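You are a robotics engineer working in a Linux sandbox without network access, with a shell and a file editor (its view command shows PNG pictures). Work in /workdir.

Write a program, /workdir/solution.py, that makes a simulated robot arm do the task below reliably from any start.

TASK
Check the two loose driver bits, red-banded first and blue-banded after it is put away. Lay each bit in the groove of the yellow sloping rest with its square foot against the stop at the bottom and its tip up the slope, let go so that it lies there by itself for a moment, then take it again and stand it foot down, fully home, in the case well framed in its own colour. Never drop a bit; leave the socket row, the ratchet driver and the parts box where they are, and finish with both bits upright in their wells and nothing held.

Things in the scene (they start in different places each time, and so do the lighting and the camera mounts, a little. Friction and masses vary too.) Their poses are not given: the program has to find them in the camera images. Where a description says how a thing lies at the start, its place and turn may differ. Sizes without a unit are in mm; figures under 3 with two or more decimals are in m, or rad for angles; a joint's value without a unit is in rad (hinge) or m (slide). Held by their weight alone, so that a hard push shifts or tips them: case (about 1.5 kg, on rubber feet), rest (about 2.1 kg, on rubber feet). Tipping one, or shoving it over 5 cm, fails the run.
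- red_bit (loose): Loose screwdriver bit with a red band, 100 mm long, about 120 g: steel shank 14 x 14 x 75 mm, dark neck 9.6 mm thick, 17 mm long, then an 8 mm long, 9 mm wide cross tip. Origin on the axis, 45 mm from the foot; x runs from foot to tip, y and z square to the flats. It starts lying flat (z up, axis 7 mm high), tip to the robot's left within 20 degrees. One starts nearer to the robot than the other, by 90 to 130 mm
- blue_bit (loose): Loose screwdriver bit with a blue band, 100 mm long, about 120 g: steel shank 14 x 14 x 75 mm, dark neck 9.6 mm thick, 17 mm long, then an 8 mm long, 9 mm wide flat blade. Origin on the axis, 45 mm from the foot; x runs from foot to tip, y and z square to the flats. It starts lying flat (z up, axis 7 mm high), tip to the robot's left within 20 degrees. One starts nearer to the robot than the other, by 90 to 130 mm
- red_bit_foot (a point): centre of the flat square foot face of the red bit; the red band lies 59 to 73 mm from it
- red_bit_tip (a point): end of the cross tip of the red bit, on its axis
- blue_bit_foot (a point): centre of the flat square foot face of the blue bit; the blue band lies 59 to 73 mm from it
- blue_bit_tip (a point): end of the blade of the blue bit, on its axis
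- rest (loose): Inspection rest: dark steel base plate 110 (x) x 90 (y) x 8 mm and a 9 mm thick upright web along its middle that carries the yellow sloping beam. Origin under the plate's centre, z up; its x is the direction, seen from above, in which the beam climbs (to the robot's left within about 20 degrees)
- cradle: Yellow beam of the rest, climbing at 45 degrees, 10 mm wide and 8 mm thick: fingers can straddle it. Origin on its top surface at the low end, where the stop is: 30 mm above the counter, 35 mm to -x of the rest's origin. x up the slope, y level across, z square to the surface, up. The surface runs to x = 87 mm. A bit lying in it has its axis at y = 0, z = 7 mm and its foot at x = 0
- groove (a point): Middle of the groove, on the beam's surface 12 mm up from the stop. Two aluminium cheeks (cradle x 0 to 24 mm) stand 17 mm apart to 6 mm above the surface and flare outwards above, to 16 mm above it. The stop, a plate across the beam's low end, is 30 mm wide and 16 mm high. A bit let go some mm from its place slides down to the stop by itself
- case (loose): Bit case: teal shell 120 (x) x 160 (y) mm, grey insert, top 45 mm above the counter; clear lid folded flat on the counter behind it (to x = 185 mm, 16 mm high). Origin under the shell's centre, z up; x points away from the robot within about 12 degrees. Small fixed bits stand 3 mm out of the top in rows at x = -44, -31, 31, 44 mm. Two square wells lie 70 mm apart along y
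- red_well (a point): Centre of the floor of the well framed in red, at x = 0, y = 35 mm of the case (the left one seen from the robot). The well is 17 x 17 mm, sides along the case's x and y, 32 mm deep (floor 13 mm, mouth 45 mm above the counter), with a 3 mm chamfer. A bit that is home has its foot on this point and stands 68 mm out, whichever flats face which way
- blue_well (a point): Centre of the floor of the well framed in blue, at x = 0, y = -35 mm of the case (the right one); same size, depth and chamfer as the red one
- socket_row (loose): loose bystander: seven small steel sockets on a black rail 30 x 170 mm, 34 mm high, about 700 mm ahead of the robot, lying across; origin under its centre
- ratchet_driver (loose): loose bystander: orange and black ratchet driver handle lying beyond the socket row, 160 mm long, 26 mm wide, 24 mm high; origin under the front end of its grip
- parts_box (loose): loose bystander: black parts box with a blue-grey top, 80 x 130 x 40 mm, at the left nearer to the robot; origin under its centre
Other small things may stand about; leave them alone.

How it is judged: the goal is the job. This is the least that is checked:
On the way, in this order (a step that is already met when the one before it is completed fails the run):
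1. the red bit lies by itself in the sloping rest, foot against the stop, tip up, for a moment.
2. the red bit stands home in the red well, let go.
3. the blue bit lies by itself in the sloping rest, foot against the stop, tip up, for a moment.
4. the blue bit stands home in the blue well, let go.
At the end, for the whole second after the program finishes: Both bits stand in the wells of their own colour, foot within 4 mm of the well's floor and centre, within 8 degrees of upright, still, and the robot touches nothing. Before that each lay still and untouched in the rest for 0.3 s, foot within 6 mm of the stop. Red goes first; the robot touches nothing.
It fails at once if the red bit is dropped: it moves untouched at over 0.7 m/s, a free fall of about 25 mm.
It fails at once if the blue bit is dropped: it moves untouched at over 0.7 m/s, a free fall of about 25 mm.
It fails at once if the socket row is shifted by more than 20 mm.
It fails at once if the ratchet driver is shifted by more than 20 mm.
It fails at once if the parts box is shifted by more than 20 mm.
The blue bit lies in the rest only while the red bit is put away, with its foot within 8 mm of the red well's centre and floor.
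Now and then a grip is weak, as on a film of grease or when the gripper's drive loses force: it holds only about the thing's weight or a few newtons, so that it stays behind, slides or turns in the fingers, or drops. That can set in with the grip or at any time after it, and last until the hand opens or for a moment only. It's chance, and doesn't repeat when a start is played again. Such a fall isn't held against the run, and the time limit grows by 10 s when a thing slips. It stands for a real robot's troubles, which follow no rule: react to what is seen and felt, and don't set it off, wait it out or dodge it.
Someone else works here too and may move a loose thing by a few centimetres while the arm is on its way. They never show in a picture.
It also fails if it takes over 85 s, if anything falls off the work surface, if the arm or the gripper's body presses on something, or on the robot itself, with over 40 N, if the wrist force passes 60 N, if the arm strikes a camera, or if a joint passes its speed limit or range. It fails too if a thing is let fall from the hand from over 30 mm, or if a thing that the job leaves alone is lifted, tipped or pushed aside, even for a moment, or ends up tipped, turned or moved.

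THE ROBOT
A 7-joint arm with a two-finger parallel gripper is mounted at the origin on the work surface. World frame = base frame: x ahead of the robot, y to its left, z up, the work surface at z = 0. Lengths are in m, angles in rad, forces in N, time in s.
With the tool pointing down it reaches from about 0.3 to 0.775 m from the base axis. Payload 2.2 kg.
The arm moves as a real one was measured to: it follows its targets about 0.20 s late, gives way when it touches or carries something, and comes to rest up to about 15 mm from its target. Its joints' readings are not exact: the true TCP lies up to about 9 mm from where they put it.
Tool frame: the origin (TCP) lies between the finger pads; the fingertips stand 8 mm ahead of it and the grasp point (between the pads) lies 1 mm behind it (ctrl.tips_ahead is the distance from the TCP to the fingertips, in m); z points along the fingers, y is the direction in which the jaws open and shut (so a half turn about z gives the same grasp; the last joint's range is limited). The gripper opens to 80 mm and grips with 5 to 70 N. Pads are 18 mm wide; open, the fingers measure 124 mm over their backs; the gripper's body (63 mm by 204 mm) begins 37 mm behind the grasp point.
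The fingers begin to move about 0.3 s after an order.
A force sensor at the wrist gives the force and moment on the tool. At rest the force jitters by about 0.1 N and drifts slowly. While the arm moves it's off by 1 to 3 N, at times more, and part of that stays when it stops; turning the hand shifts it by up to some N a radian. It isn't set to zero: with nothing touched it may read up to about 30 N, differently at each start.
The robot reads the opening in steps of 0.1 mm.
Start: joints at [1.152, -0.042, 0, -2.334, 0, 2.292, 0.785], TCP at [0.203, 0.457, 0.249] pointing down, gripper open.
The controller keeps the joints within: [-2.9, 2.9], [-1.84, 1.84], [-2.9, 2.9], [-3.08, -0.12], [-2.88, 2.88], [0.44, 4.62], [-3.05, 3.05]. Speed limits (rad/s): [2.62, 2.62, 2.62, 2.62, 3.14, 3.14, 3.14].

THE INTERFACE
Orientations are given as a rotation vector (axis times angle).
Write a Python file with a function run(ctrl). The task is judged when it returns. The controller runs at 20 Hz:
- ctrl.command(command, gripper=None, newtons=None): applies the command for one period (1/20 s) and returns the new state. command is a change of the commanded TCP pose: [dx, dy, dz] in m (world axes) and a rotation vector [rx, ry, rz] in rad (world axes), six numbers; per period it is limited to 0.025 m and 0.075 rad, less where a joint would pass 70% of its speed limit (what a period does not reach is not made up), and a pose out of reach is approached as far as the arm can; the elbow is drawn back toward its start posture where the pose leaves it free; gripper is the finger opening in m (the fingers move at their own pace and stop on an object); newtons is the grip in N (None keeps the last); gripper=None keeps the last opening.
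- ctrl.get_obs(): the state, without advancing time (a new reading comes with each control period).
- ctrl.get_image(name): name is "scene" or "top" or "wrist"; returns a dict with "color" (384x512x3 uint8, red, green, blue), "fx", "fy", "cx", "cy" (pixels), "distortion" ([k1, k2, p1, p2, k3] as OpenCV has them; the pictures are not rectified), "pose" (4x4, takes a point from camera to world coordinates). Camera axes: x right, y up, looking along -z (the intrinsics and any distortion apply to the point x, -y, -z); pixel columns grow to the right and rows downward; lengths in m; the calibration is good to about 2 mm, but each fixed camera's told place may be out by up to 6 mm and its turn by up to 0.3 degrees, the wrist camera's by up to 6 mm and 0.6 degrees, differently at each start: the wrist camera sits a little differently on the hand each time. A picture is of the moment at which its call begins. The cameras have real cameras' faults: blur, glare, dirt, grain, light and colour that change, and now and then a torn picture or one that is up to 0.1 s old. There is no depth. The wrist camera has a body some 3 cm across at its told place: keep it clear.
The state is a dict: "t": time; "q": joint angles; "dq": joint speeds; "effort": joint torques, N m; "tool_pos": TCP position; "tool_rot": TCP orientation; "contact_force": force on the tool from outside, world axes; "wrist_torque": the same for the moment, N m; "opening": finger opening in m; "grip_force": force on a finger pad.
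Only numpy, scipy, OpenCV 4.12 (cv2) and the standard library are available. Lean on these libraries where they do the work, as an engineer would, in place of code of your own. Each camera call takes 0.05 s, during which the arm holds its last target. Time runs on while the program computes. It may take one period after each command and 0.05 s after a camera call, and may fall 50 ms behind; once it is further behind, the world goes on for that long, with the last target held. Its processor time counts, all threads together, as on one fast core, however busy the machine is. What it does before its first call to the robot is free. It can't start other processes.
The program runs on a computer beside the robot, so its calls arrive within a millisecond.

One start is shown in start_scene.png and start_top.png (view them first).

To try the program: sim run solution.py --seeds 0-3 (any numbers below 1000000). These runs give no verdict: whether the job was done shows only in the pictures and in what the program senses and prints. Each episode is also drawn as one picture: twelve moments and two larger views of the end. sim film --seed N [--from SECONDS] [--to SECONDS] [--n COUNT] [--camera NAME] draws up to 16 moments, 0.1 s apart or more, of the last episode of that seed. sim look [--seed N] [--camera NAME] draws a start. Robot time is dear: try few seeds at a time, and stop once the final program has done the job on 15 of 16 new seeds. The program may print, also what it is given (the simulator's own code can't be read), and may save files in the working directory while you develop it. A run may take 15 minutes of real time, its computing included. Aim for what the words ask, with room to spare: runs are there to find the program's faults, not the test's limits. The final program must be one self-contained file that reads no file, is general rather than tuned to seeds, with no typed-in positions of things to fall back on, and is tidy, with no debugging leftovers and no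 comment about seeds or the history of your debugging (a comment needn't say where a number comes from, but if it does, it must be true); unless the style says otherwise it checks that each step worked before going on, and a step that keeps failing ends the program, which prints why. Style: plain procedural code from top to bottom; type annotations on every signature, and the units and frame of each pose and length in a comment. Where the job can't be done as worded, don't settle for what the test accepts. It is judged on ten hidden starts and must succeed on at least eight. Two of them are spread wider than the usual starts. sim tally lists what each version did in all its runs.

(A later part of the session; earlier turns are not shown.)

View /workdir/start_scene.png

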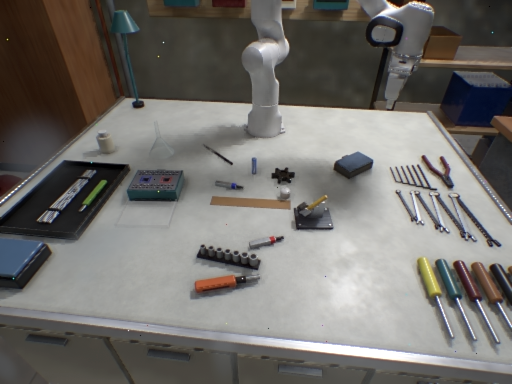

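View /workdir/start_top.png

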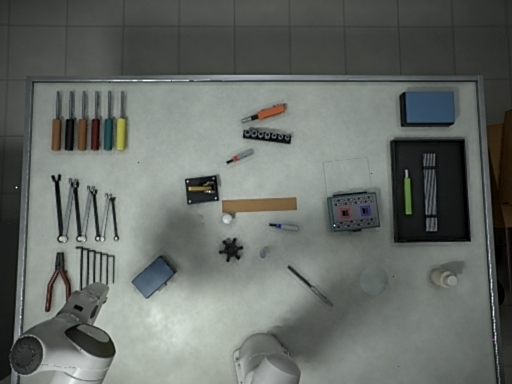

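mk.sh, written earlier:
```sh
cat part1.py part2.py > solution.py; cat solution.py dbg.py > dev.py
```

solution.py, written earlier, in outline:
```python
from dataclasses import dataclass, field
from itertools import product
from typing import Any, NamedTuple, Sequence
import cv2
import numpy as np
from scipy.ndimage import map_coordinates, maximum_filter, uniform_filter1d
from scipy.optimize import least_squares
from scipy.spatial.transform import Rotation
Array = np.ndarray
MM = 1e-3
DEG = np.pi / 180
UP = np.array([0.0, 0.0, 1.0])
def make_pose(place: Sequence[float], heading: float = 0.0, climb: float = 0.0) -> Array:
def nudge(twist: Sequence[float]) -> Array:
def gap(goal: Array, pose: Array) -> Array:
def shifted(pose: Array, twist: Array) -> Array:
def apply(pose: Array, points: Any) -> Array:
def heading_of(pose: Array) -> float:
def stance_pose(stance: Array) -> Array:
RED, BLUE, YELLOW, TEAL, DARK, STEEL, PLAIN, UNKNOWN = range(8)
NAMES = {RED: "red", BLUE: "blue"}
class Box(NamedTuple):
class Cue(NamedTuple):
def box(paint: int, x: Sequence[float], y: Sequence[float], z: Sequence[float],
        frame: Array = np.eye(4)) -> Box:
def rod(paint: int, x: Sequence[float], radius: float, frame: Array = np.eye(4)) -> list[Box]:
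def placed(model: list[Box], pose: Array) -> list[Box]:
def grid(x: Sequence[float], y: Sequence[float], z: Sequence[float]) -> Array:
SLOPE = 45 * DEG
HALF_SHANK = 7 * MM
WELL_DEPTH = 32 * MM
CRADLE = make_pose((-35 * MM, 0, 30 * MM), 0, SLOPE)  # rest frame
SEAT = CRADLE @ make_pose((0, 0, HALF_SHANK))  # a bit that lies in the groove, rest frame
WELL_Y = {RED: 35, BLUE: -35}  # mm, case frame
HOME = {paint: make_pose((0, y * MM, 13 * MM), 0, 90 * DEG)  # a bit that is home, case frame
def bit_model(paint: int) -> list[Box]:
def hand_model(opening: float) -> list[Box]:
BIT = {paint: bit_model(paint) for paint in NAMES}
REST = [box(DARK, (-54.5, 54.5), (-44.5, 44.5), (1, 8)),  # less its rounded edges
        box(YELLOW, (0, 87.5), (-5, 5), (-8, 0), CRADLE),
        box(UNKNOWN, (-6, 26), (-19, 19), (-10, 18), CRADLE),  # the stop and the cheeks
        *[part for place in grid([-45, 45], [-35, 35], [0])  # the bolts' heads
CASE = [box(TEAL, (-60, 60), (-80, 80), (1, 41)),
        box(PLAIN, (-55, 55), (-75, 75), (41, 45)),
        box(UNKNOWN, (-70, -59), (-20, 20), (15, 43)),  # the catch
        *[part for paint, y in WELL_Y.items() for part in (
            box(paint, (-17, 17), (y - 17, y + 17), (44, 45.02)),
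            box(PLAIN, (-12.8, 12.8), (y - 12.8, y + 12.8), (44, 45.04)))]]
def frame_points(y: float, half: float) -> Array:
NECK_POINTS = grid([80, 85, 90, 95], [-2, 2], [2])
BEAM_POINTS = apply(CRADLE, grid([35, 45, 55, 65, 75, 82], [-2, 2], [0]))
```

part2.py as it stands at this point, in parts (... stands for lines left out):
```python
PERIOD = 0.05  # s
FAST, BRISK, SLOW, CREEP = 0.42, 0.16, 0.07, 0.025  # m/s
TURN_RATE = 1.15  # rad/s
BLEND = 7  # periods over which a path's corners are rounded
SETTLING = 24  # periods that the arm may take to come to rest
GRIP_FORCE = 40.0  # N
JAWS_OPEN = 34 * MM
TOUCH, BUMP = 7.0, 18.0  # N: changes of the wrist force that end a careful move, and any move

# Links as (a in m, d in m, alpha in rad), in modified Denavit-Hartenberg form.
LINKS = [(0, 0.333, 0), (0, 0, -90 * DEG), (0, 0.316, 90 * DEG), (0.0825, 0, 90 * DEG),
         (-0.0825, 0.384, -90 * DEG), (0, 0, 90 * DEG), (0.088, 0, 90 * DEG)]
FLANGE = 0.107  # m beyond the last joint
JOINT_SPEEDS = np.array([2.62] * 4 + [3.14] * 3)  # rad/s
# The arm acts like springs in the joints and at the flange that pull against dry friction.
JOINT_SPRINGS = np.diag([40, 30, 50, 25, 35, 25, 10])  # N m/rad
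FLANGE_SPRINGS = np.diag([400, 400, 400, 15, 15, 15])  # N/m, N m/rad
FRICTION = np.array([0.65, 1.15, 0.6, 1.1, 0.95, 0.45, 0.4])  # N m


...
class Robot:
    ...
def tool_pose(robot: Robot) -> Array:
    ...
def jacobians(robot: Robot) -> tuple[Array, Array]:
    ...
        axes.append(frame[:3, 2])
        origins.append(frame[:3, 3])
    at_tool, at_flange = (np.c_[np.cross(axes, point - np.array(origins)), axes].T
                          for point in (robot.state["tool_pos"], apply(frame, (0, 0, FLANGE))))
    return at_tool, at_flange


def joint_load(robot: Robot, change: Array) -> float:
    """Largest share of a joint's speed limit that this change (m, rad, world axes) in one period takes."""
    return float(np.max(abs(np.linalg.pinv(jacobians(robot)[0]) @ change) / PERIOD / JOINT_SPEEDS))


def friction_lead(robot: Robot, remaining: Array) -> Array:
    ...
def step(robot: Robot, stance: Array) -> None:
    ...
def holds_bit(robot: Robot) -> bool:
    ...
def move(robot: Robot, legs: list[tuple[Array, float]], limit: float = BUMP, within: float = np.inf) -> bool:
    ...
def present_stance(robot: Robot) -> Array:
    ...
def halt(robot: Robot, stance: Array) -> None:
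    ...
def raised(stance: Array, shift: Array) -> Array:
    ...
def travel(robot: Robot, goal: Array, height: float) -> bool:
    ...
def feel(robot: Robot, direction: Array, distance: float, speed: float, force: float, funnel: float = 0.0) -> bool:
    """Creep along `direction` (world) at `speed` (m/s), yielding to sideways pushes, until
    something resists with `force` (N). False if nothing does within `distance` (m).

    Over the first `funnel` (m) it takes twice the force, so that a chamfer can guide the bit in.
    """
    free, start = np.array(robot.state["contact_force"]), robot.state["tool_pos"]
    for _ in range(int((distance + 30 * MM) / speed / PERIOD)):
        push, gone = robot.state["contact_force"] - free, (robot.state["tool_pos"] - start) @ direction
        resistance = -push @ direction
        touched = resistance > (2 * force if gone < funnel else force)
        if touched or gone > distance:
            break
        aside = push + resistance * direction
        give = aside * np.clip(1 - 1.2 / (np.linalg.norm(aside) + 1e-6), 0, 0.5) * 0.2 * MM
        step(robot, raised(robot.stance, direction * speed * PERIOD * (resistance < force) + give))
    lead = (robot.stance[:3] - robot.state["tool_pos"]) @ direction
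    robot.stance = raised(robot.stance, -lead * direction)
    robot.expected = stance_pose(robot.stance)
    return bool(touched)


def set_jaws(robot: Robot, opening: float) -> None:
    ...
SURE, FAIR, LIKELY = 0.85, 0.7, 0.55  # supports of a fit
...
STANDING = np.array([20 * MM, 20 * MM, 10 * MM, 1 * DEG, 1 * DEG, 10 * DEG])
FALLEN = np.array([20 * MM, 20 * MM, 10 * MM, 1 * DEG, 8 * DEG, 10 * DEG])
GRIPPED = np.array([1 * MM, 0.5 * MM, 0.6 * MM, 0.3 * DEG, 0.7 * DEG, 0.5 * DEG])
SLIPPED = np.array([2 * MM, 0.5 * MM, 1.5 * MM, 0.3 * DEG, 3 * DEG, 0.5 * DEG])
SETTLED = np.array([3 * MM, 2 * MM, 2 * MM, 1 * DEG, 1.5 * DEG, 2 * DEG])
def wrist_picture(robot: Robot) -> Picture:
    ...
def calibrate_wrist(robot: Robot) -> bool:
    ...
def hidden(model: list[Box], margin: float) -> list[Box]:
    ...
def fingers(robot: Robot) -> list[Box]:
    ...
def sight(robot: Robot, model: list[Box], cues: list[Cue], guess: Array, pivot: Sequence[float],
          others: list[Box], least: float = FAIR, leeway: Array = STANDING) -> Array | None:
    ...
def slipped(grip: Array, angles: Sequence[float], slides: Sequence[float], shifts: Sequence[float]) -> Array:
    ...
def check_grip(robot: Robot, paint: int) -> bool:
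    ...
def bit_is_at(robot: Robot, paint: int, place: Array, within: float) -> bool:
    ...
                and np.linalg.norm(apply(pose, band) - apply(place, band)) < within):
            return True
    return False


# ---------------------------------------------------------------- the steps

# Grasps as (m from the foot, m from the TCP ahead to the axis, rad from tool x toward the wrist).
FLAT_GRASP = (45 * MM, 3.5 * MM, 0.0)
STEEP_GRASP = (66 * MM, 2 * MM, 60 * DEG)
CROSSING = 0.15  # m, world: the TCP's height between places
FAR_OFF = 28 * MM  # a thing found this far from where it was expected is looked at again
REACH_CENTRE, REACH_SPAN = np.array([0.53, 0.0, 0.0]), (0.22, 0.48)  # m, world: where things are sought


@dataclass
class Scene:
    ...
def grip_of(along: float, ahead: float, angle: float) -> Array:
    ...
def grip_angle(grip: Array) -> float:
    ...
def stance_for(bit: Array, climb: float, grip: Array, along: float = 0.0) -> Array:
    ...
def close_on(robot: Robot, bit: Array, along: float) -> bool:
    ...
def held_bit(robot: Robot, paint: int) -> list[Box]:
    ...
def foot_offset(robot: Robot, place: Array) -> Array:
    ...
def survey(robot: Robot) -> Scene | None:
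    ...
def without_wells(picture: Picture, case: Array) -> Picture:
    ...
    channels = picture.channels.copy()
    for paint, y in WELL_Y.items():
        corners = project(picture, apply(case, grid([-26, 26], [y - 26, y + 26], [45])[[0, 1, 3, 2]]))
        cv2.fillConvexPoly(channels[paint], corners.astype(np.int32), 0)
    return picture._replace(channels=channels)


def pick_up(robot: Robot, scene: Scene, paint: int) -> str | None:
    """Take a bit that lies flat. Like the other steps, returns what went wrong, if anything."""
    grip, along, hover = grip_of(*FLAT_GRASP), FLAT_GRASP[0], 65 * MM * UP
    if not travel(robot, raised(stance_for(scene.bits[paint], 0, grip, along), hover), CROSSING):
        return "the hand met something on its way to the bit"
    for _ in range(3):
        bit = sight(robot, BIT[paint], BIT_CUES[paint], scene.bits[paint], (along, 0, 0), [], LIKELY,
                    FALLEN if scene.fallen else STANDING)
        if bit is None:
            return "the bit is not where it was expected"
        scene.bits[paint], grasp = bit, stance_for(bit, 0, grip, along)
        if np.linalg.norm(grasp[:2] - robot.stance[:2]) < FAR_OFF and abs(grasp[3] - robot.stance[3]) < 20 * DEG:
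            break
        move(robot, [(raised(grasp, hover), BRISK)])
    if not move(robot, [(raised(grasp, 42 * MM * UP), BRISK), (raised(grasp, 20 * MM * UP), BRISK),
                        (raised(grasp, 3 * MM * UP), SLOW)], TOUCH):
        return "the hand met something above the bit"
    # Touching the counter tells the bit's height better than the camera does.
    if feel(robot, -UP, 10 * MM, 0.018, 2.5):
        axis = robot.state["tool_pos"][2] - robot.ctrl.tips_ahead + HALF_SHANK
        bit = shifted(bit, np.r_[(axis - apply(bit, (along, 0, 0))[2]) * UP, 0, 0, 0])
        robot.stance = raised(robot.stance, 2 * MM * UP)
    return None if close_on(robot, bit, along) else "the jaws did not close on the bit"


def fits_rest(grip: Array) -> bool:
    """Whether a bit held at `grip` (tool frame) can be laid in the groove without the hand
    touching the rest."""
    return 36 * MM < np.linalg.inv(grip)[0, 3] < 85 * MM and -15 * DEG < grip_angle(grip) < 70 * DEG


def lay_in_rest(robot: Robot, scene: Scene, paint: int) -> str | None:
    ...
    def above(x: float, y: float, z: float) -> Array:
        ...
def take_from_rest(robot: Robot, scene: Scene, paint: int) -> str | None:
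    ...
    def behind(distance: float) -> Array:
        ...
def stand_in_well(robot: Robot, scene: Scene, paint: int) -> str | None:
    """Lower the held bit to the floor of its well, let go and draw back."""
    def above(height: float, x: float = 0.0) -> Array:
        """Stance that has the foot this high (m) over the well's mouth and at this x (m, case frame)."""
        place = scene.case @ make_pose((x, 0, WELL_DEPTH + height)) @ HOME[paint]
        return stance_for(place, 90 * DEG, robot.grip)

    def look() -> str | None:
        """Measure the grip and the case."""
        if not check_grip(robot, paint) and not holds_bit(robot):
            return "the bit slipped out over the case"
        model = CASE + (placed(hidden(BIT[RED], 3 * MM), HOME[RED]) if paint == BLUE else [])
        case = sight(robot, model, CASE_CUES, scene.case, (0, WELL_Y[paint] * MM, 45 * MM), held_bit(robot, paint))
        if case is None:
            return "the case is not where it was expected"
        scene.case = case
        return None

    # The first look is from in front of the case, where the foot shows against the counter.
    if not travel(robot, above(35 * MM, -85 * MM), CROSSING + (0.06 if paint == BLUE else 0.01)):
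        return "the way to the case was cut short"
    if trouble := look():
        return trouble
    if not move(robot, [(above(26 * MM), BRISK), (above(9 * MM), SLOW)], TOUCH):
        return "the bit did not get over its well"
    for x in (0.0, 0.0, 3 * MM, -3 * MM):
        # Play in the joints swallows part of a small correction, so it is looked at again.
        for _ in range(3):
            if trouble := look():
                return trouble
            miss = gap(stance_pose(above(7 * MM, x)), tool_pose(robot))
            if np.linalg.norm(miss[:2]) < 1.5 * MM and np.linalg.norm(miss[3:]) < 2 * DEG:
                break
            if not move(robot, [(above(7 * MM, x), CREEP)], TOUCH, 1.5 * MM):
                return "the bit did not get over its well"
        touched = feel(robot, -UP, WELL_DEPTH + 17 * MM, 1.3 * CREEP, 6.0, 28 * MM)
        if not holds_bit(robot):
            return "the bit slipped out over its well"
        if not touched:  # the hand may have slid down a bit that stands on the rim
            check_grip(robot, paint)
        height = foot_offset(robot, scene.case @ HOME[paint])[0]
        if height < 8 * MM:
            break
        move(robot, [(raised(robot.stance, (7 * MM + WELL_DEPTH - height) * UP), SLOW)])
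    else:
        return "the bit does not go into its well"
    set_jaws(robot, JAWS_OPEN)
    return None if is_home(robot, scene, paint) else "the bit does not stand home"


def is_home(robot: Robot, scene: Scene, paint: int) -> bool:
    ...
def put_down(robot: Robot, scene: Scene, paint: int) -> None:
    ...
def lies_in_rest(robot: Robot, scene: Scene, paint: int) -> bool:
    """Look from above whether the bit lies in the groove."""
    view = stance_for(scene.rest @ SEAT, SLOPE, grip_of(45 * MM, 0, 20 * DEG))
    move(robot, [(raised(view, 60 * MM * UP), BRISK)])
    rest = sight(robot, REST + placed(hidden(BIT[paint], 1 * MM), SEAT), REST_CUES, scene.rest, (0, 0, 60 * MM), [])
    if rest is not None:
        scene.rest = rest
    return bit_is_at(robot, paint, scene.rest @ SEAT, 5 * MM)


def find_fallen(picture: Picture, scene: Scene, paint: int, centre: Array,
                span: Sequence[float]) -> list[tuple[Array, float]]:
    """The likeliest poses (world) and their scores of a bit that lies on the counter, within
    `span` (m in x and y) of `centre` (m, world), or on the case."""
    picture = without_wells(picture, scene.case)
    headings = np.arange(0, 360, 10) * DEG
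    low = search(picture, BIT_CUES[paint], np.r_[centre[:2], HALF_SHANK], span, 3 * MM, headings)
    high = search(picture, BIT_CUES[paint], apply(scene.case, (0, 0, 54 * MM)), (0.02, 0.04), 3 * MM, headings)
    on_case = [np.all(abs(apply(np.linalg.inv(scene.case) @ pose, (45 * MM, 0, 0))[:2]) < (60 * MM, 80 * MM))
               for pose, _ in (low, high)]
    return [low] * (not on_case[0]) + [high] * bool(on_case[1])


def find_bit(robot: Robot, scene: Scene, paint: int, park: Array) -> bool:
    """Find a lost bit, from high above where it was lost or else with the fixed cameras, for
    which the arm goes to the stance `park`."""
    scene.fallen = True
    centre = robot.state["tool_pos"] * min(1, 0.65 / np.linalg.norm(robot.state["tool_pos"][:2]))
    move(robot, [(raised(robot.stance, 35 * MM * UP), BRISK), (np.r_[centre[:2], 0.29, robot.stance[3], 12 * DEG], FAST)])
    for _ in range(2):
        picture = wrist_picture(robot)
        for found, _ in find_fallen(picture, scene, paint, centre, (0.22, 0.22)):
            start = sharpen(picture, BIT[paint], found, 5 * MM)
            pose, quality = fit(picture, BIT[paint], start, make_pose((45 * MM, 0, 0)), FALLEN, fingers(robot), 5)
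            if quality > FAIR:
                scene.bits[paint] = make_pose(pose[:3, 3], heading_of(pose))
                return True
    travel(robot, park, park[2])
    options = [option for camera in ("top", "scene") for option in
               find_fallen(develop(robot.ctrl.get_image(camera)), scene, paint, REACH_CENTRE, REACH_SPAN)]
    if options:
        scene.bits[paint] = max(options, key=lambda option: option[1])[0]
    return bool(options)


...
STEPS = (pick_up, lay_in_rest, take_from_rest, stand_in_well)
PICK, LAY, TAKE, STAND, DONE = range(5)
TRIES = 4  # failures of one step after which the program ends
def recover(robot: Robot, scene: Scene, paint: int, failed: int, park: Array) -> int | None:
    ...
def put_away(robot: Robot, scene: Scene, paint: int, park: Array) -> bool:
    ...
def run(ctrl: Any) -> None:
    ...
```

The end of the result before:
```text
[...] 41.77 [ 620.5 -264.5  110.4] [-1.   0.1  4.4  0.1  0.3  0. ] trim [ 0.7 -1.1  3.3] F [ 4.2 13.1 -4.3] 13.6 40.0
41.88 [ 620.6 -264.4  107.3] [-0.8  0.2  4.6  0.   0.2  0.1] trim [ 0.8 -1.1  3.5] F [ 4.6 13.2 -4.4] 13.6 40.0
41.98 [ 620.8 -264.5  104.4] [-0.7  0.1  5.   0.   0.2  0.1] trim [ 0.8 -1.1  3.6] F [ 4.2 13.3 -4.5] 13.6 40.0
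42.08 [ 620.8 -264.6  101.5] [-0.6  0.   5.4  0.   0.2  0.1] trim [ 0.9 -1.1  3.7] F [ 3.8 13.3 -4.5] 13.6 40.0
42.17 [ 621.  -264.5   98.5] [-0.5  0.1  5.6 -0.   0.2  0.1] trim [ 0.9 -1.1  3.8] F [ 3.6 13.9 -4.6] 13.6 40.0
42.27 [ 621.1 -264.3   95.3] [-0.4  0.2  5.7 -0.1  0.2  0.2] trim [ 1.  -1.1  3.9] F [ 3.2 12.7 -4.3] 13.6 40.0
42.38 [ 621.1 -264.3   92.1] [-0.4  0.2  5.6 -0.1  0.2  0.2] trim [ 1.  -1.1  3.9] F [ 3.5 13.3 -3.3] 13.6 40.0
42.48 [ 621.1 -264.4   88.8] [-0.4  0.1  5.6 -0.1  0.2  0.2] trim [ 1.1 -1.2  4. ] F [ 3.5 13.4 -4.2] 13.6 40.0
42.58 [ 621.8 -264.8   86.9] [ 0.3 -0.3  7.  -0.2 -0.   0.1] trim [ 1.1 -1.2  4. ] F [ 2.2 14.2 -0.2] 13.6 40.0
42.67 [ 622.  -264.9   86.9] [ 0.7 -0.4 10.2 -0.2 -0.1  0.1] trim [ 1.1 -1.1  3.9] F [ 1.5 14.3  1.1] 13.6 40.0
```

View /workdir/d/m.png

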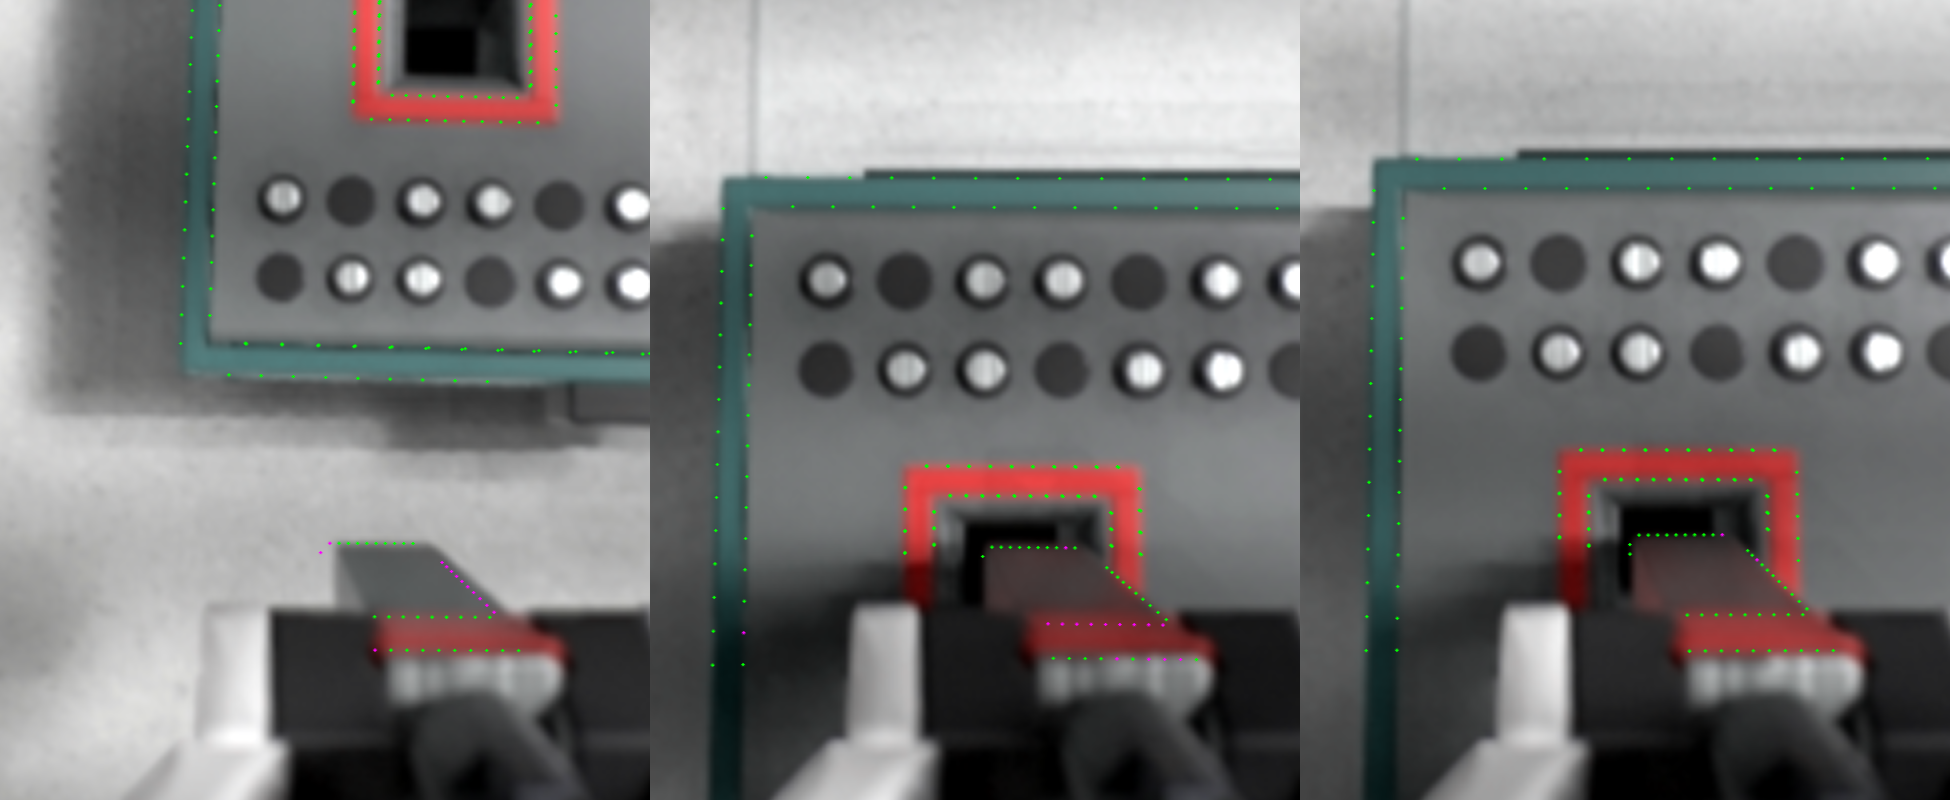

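```bash
cd /workdir && python3 - <<'E'
s=open('part2.py').read()
s=s.replace('''    free, start = np.array(robot.state["contact_force"]), robot.state["tool_pos"]
    for _ in range(int((distance''','''    free, start, trim = np.array(robot.state["contact_force"]), robot.state["tool_pos"], robot.trim.copy()
    for _ in range(int((distance''')
s=s.replace('''    robot.expected = stance_pose(robot.stance)
    return bool(touched)''','''    robot.expected, robot.trim = stance_pose(robot.stance), trim
    return bool(touched)''')
open('part2.py','w').write(s)
E
sh mk.sh; cat dev.py - > inj2.py <<'E'
_f=feel
def feel(robot,d,dist,*a):
    if dist<.04: return _f(robot,d,dist,*a)
    r=_f(robot,d,dist,*a)
    check_grip(robot,0);sight(robot,CASE,CASE_CUES,_SC[0].case,(0,.035,.045),held_bit(robot,0));return r
_pa=put_away;_SC=[]
def put_away(robot,scene,paint,park):
    _SC.append(scene);_pa(robot,scene,paint,park);return False
E
sim run inj2.py --seeds 12 | cut -c1-200; t=$(ls -t d/r_*.txt|head -1); sed -n '/>> stand/,$p' $t | grep -v search
```

```text
seed 12: ran (28.5 s, 1.3 s of it while the program computed)
  peaks (forces smoothed over 0.04 s; joint_speed as a share of its limit): {'wrist_N': 16.23, 'joint_speed': 0.67}
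  printed:
    LOG 21155417 cam [ 78.3 -15.9 -81.3] mingrip 39.609729051589966 
seed 12 drawn, picture: /workdir/pics/film_24_12.png
1 run
 16.2 >> stand_in_well 0
 19.1   move True err [ 0.2 -0.4 -0.3  0.2 -0.1  0. ] dF [ 0.5  0.1 -1.1] max 4.8 open 13.8 grip 40
 19.1    fit#8 10 q=0.98 [ 530.6 -241.9  146.7] d [-0.   0.  -0.   0.   0.1 -0. ]
 19.1    fit#9 10 q=1.00 [ 530.7 -241.9  146.4] d [ 0.1  0.1 -0.3  0.   0.2 -0. ]
 19.1   grip True [-32.9   0.   58.4  60.2] -> [-33.1  -0.   58.3  60.1]
 19.3    fit#10 7 q=0.93 [ 619.1 -267.7   52.5] d [ 0.9 -0.8 -2.6 -0.7 -0.8  0.5]
 21.8   move True err [ 0.7 -0.8 -0.1 -0.2 -0.1  0.5] dF [-0.7 -0.8 -0.2] max 3.1 open 13.8 grip 40
 21.8    fit#11 10 q=0.95 [ 619.7 -268.3  128.4] d [ 0.   0.1 -0.1  0.   0.  -0. ]
 21.8    fit#12 10 q=0.93 [ 619.7 -268.3  128.2] d [-0.   0.1 -0.3  0.  -0.  -0. ]
 21.8   grip True [-33.1  -0.   58.3  60.1] -> [-33.1  -0.2  58.4  60.1]
 21.9    fit#13 7 q=0.97 [ 621.4 -266.    52.4] d [-0.8  0.8 -0.4 -0.7 -0.6  0. ]
 22.9   move True err [ 0.8 -0.1  0.7 -0.  -0.1  0.5] dF [-0.2 -0.3  0.6] max 1.4 open 13.8 grip 40
 22.9    fit#14 10 q=0.88 [ 622.2 -265.9  127.3] d [ 0.   0.1  0.   0.  -0.  -0. ]
 22.9    fit#15 10 q=0.80 [ 621.1 -266.   127.4] d [ 0.4 -0.2  0.3  0.1  0.8 -0. ]
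 22.9   grip True [-33.1  -0.2  58.4  60.1] -> [-33.1  -0.3  58.4  60.1]
 23.0    fit#16 7 q=0.96 [ 621.7 -265.5   52.5] d [-0.1  1.  -0.3 -0.7 -0.7  0.1]
 24.7   feel True went 40.3 of 49.0 aside [-0.7  0.4  0. ] dF [-2.9  2.4  6.2] max 7.2 z 87.0
 24.7    fit#17 10 q=0.81 [ 621.6 -265.5   87. ] d [ 0.1  0.   0.  -0.  -0.4 -0. ]
 24.7    fit#18 10 q=0.80 [ 621.2 -265.4   87.1] d [-0.3  0.1  0.1 -0.1 -0.8 -0. ]
 24.7   grip True [-33.1  -0.3  58.4  60.1] -> [-32.6  -0.3  58.7  60.5]
 24.8    fit#19 7 q=0.95 [ 621.6 -264.4   52.3] d [-0.7  0.2 -0.6 -0.7 -0.7  0.1]
 25.7   jaws 33.9 grip 0
 25.7 >> is_home 0
 27.1   move True err [-0.1  0.6  0.7  0.  -0.1 -0. ] dF [ 0.5  0.1 -0.6] max 2.7 open 34.0 grip 0
 27.1 >> bit_is_at 0
 27.1    fit#20 10 q=0.86 [ 621.3 -265.4   86.6] d [ 0.  -0.3  0.1  0.5 -0.  -0.2]
 27.1 << bit_is_at True
 27.1 << is_home True
 27.1 << stand_in_well True
```

```bash
cd /workdir && cat > wk.py <<'E'
import sys,pickle,glob,numpy as np
for f in sorted(glob.glob('d/r_*.pkl')):
    if len(sys.argv)>1 and f[4:-4] not in sys.argv[1:]: continue
    if int(f[4:-4])<19300000: continue
    O=pickle.load(open(f,'rb'))['obs'];seg=[];out=[]
    for o in O+[dict(jaws=1)]:
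        if o['jaws']==0: seg.append(o)
        elif seg:
            h=[o for o in seg if .008<o['opening']<.0142]
            w=[o for o in h[1:] if o['grip_force']<37]
            if w: out.append('[%.1f: onset +%.1f for %.1f of %.1f, %.0f N, lost %s]'%(h[0]['t'],w[0]['t']-h[0]['t'],w[-1]['t']-w[0]['t'],h[-1]['t']-h[0]['t'],np.median([o['grip_force'] for o in w]),seg[-1]['opening']<.008))
            else: out.append('ok' if seg[-1]['opening']>.008 else 'LOST')
            seg=[]
    print(f[4:-4],*out)
E
python3 wk.py
```

```text
19331790 ok ok ok ok
19331939 ok ok ok ok
19341541 ok ok ok ok
19365393 ok ok ok ok
19783451 ok ok ok ok
19794889 ok [17.3: onset +0.2 for 0.2 of 8.4, 23 N, lost False] [33.1: onset +0.2 for 4.8 of 6.0, 19 N, lost False] ok
19800062 ok ok [32.4: onset +0.2 for 0.2 of 10.9, 11 N, lost False] [47.9: onset +2.3 for 0.0 of 8.7, 16 N, lost False]
19821513 [5.3: onset +0.2 for 0.3 of 0.5, 7 N, lost True] ok ok ok ok
20815835 ok ok ok ok
20829157 ok ok ok ok
20833069 ok [16.9: onset +0.2 for 0.3 of 0.5, 4 N, lost True] [24.2: onset +0.2 for 0.2 of 8.0, 16 N, lost False] ok ok
20852675 ok [18.3: onset +0.2 for 0.4 of 0.6, 3 N, lost True] ok ok [51.3: onset +0.2 for 0.3 of 0.5, 6 N, lost True] ok
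21036645 ok [7.3: onset +0.3 for 0.0 of 0.4, 0 N, lost True] ok ok ok ok [62.9: onset +0.4 for 0.0 of 0.4, 0 N, lost True]
21155417 ok ok
```

```bash
cd /workdir && cat > ik.py <<'E'
from solution import *
np.set_printoptions(precision=2,suppress=True,linewidth=200)
lo=np.array([-2.9,-1.84,-2.9,-3.08,-2.88,.44,-3.05]);hi=np.array([2.9,1.84,2.9,-.12,2.88,4.62,3.05])
q0=np.array([1.152,-.042,0,-2.334,0,2.292,.785])
def fk(q):
    f=np.eye(4)
    for (a,d,al),an in zip(LINKS,q):f=f@nudge([a,0,0,al,0,0])@nudge([0,0,d,0,0,an])
    return f@nudge([0,0,.107+.1034,0,0,-np.pi/4])
def ik(T):
    s=q0.copy();s[0]=np.arctan2(T[1,3],T[0,3]);s[1]=.4;s[3]=-1.8;s[6]=-.6
    r=least_squares(lambda q:np.r_[gap(T,fk(q))*[1,1,1,.3,.3,.3],1e-3*q[2]],s,bounds=(lo,hi))
    return r.x,np.linalg.norm(gap(T,fk(r.x))[:3])*1e3
print(fk(q0)[:3,3])
import sys
for ang in (0,20):
  for x,y,h in [(.6,-.25,90),(.64,-.3,86),(.65,-.35,110),(.65,-.35,70),(.69,-.3,90),(.69,-.38,90),(.69,.38,90),(.65,.35,70),(.40,.15,90),(.4,-.15,110)]:
    rest=make_pose((x,y,0),h*DEG);o=[]
    for T in (stance_for(rest@SEAT@make_pose((.01,.033,.052)),SLOPE,grip_of(.045,.0025,ang*DEG),.025),stance_for(rest@SEAT,SLOPE,grip_of(.045,.0025,ang*DEG),.025),stance_for(rest@SEAT,SLOPE,grip_of(*STEEP_GRASP),.066)):
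        q,e=ik(stance_pose(T));o.append('q4 %.2f q5 %.2f q6 %.2f e %.0f'%(q[3],q[4],q[5],e))
    print(ang,x,y,h,' | '.join(o))
E
OMP_NUM_THREADS=1 python3 ik.py
```

```text
[0.2  0.46 0.25]
0 0.6 -0.25 90 q4 -1.40 q5 0.60 q6 1.67 e 0 | q4 -1.32 q5 0.64 q6 1.73 e 0 | q4 -1.88 q5 -0.45 q6 2.54 e 0
0 0.64 -0.3 86 q4 -1.03 q5 0.62 q6 1.56 e 0 | q4 -0.87 q5 0.64 q6 1.58 e 0 | q4 -1.62 q5 -0.38 q6 2.42 e 0
0 0.65 -0.35 110 q4 -0.47 q5 0.00 q6 1.28 e 52 | q4 -0.47 q5 0.00 q6 1.34 e 48 | q4 -1.58 q5 -0.32 q6 2.55 e 0
0 0.65 -0.35 70 q4 -1.14 q5 0.72 q6 1.72 e 0 | q4 -0.91 q5 0.74 q6 1.73 e 0 | q4 -1.38 q5 -0.34 q6 2.25 e 0
0 0.69 -0.3 90 q4 -0.47 q5 0.01 q6 1.41 e 13 | q4 -0.47 q5 0.01 q6 1.51 e 21 | q4 -1.38 q5 -0.34 q6 2.34 e 0
0 0.69 -0.38 90 q4 -0.47 q5 0.00 q6 1.44 e 46 | q4 -0.47 q5 0.00 q6 1.53 e 52 | q4 -1.17 q5 -0.31 q6 2.27 e 0
0 0.69 0.38 90 q4 -1.54 q5 1.10 q6 2.31 e 0 | q4 -1.28 q5 1.07 q6 2.30 e 0 | q4 -0.47 q5 -0.01 q6 1.71 e 9
0 0.65 0.35 70 q4 -1.87 q5 1.51 q6 2.63 e 0 | q4 -1.66 q5 1.47 q6 2.62 e 0 | q4 -0.93 q5 -0.17 q6 1.82 e 0
0 0.4 0.15 90 q4 -2.69 q5 1.26 q6 2.31 e 0 | q4 -2.54 q5 1.39 q6 2.35 e 0 | q4 -2.53 q5 -0.47 q6 2.59 e 0
0 0.4 -0.15 110 q4 -2.14 q5 0.41 q6 1.82 e 0 | q4 -2.14 q5 0.49 q6 1.93 e 0 | q4 -2.66 q5 -0.97 q6 2.91 e 0
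20 0.6 -0.25 90 q4 -1.65 q5 0.41 q6 2.04 e 0 | q4 -1.57 q5 0.44 q6 2.09 e 0 | q4 -1.88 q5 -0.45 q6 2.54 e 0
20 0.64 -0.3 86 q4 -1.36 q5 0.40 q6 1.93 e 0 | q4 -1.25 q5 0.42 q6 1.97 e 0 | q4 -1.62 q5 -0.38 q6 2.42 e 0
20 0.65 -0.35 110 q4 -0.47 q5 0.01 q6 1.45 e 11 | q4 -0.47 q5 0.01 q6 1.52 e 8 | q4 -1.58 q5 -0.32 q6 2.55 e 0
20 0.65 -0.35 70 q4 -1.35 q5 0.46 q6 2.01 e 0 | q4 -1.17 q5 0.47 q6 2.02 e 0 | q4 -1.38 q5 -0.34 q6 2.25 e 0
20 0.69 -0.3 90 q4 -0.94 q5 0.37 q6 1.75 e 0 | q4 -0.73 q5 0.38 q6 1.73 e 0 | q4 -1.38 q5 -0.34 q6 2.34 e 0
20 0.69 -0.38 90 q4 -0.47 q5 0.01 q6 1.57 e 17 | q4 -0.47 q5 0.00 q6 1.66 e 24 | q4 -1.17 q5 -0.31 q6 2.27 e 0
20 0.69 0.38 90 q4 -1.52 q5 0.60 q6 2.39 e 0 | q4 -1.24 q5 0.57 q6 2.35 e 0 | q4 -0.47 q5 -0.01 q6 1.71 e 9
20 0.65 0.35 70 q4 -1.86 q5 0.73 q6 2.70 e 0 | q4 -1.64 q5 0.70 q6 2.68 e 0 | q4 -0.93 q5 -0.17 q6 1.82 e 0
20 0.4 0.15 90 q4 -2.74 q5 1.01 q6 2.63 e 0 | q4 -2.58 q5 1.16 q6 2.69 e 0 | q4 -2.53 q5 -0.47 q6 2.59 e 0
20 0.4 -0.15 110 q4 -2.37 q5 0.33 q6 2.22 e 0 | q4 -2.37 q5 0.41 q6 2.33 e 0 | q4 -2.66 q5 -0.97 q6 2.91 e 0
```

```bash
cd /workdir && python3 - <<'E'
s=open('part2.py').read()
s=s.replace('''FLANGE = 0.107  # m beyond the last joint
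''','''FLANGE, TCP = 0.107, 0.21  # m beyond the last joint
EASY_STRETCH = 0.685  # m from shoulder to wrist; at 0.72 the elbow is straight
PAD_HALF_WIDTH = 9 * MM
''')
s=s.replace('''def joint_load(''','''def stretch(stance: Array) -> float:
    """Distance (m) from the shoulder to the wrist that a stance needs."""
    shoulder = apply(np.linalg.inv(stance_pose(stance)), LINKS[0][1] * UP)
    return float(np.hypot(np.linalg.norm(shoulder[:2]) - LINKS[6][0], shoulder[2] + TCP))


def joint_load(''')
s=s.replace('''# Grasps as (m from the foot, m from the TCP ahead to the axis, rad from tool x toward the wrist).
FLAT_GRASP = (45 * MM, 3.5 * MM, 0.0)
STEEP_GRASP = (66 * MM, 2 * MM, 60 * DEG)
''','''MIDDLE = 45 * MM  # from a bit's foot: where it is picked up
# The grasp in the rest: m from the foot, m from the TCP ahead to the axis, rad from tool x toward the wrist.
STEEP_GRASP = (66 * MM, 2 * MM, 60 * DEG)
''')
a=s.index('def pick_up(');b=s.index('def fits_rest(')
s=s[:a]+'''def pick_up_angle(scene: Scene) -> float:
    """Least slant (rad) of the first grasp with which the arm reaches the groove at ease."""
    for angle in np.arange(0, 26, 5) * DEG:
        if stretch(stance_for(scene.rest @ SEAT, SLOPE, grip_of(MIDDLE, 0, angle))) < EASY_STRETCH:
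            break
    return float(angle)


def pick_up(robot: Robot, scene: Scene, paint: int) -> str | None:
    """Take a bit that lies flat. Like the other steps, returns what went wrong, if anything."""
    angle, hover = pick_up_angle(scene), 65 * MM * UP
    lowest = robot.ctrl.tips_ahead * np.cos(angle) + PAD_HALF_WIDTH * np.sin(angle)  # m below the TCP
    grip = grip_of(MIDDLE, (lowest + 2.5 * MM - HALF_SHANK) / np.cos(angle), angle)
    if not travel(robot, raised(stance_for(scene.bits[paint], 0, grip, MIDDLE), hover), CROSSING):
        return "the hand met something on its way to the bit"
    for _ in range(3):
        bit = sight(robot, BIT[paint], BIT_CUES[paint], scene.bits[paint], (MIDDLE, 0, 0), [], LIKELY,
                    FALLEN if scene.fallen else STANDING)
        if bit is None:
            return "the bit is not where it was expected"
        scene.bits[paint], grasp = bit, stance_for(bit, 0, grip, MIDDLE)
        if np.linalg.norm(grasp[:2] - robot.stance[:2]) < FAR_OFF and abs(grasp[3] - robot.stance[3]) < 20 * DEG:
            break
        move(robot, [(raised(grasp, hover), BRISK)])
    if not move(robot, [(raised(grasp, 42 * MM * UP), BRISK), (raised(grasp, 20 * MM * UP), BRISK),
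                        (raised(grasp, 3 * MM * UP), SLOW)], TOUCH):
        return "the hand met something above the bit"
    # Touching the counter tells the bit's height better than the camera does.
    if feel(robot, -UP, 10 * MM, 0.018, 2.5):
        axis = robot.state["tool_pos"][2] - lowest + HALF_SHANK
        bit = shifted(bit, np.r_[(axis - apply(bit, (MIDDLE, 0, 0))[2]) * UP, 0, 0, 0])
        robot.stance = raised(robot.stance, 2 * MM * UP)
    return None if close_on(robot, bit, MIDDLE) else "the jaws did not close on the bit"


'''+s[b:]
s=s.replace("grip_of(45 * MM, 0, 20 * DEG)","grip_of(MIDDLE, 0, 30 * DEG)").replace("make_pose((45 * MM, 0, 0)), FALLEN","make_pose((MIDDLE, 0, 0)), FALLEN").replace("@ pose, (45 * MM, 0, 0))","@ pose, (MIDDLE, 0, 0))")
s=s.replace("for x in (0.0, 0.0, 3 * MM, -3 * MM):","for x in (0.0, 0.0, 0.0, 2.5 * MM, -2.5 * MM):")
open('part2.py','w').write(s)
s=open('ik.py').read()
s=s[:s.index('for ang in')]+'''
for x,y,h in [(.55,-.33,94),(.6,-.25,90),(.64,-.3,86),(.62,-.35,110),(.65,-.35,110),(.69,-.3,90),(.65,.35,70)]:
    rest=make_pose((x,y,0),h*DEG);a=pick_up_angle(Scene(rest,rest,{}));T=stance_for(rest@SEAT,SLOPE,grip_of(.045,.0025,a),.025);q,e=ik(stance_pose(T));print(x,y,h,a/DEG,stretch(T),q,e)
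for x,y,h in [(.42,.17,0),(.42,-.17,12),(.42,-.17,-12),(.38,.15,15),(.38,-.15,-15),(.38,-.15,15),(.38,.15,-15),(.42,.37,-12),(.42,-.37,12),(.7,.3,-15)]:
  for p in (RED,BLUE):
    T=stance_for(make_pose((x,y,0),h*DEG)@make_pose((-.085,0,.067))@HOME[p],90*DEG,grip_of(*STEEP_GRASP));q,e=ik(stance_pose(T));print(x,y,h,p,q,'%.0f'%e,stretch(T))
'''
open('ik.py','w').write(s)
E
sh mk.sh; OMP_NUM_THREADS=1 python3 ik.py
```

```text
[0.2  0.46 0.25]
0.55 -0.33 94 0.0 0.6722239022416588 [-0.72  1.02  0.   -1.17  0.52  1.58 -1.75] 9.85991574522359e-07
0.6 -0.25 90 0.0 0.6510293431591101 [-0.59  0.95  0.   -1.32  0.64  1.73 -1.65] 3.2318863450595765e-08
0.64 -0.3 86 10.0 0.6826840511191009 [-0.59  1.06  0.   -1.09  0.54  1.78 -1.52] 2.980563676669953e-08
0.62 -0.35 110 25.0 0.6918628821082066 [-0.58  1.07  0.   -1.02  0.21  1.8  -1.79] 1.3311399514578752e-07
0.65 -0.35 110 25.0 0.7169685476225519 [-0.56  1.29  0.   -0.62  0.21  1.63 -1.74] 4.7048374324328875e-08
0.69 -0.3 90 25.0 0.7032768416340693 [-0.49  1.16  0.   -0.88  0.32  1.86 -1.4 ] 6.253103901099934e-07
0.65 0.35 70 0.0 0.568878925705976 [ 0.45  0.8   0.   -1.66  1.47  2.62 -1.27] 5.223787908748755e-09
0.42 0.17 0 0 [ 0.99  0.11 -0.   -2.74  1.54  3.57  0.18] 0 0.22853654519591604
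0.42 0.17 0 1 [ 0.81 -0.02 -0.   -2.98  1.11  3.56  0.45] 0 0.19090571402169831
0.42 -0.17 12 0 [-0.36 -0.2   0.   -2.88  1.56  2.87 -1.28] 0 0.20517883144233037
0.42 -0.17 12 1 [-0.56 -0.08  0.   -2.75  1.37  2.78 -1.26] 0 0.2591681100271659
0.42 -0.17 -12 0 [-0.2  -0.09  0.   -2.7   2.57  3.15 -1.78] 0 0.18824778879534784
0.42 -0.17 -12 1 [-0.35 -0.11  0.   -2.76  2.04  3.06 -1.38] 0 0.20581316912310146
0.38 0.15 15 0 [ 2.05 -0.25 -1.14 -3.08  1.08  3.73  0.27] 0 0.1584038944383804
0.38 0.15 15 1 [-0.01 -0.21  0.44 -2.8   2.88  3.16 -1.91] 0 0.1467803837045967
0.38 -0.15 -15 0 [-0.34 -0.2   0.13 -2.8   2.88  3.16 -2.03] 0 0.1467803837045967
0.38 -0.15 -15 1 [-0.33 -0.21  0.   -2.86  2.28  3.1  -1.55] 0 0.15840389443838043
0.38 -0.15 15 0 [-0.39 -0.34  0.   -3.02  1.49  2.83 -1.28] 0 0.16703319217428234
0.38 -0.15 15 1 [-0.59 -0.19  0.   -2.87  1.33  2.74 -1.31] 0 0.22554733679553968
0.38 0.15 -15 0 [ 1.08  0.17 -0.   -2.63  1.93  3.69  0.11] 0 0.22554733679553968
0.38 0.15 -15 1 [ 1.04  0.03 -0.   -2.89  1.7   3.65  0.33] 0 0.16703319217428234
0.42 0.37 -12 0 [ 1.16  0.64 -0.   -1.74  2.39  3.94 -0.44] 0 0.4180541635692862
0.42 0.37 -12 1 [ 1.15  0.47 -0.   -2.07  2.26  3.83 -0.28] 0 0.35179930762434275
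0.42 -0.37 12 0 [-0.88  0.1   0.   -2.51  1.08  2.62 -1.25] 0 0.35179930762434286
0.42 -0.37 12 1 [-0.96  0.24  0.   -2.31  0.96  2.55 -1.2 ] 0 0.4180541635692862
0.7 0.3 -15 0 [ 0.55  0.62 -0.   -1.75 -0.79  2.61  2.24] 0 0.5669232179525026
0.7 0.3 -15 1 [ 0.45  0.5  -0.   -1.95 -0.9   2.71  2.28] 0 0.5151103567772948
```

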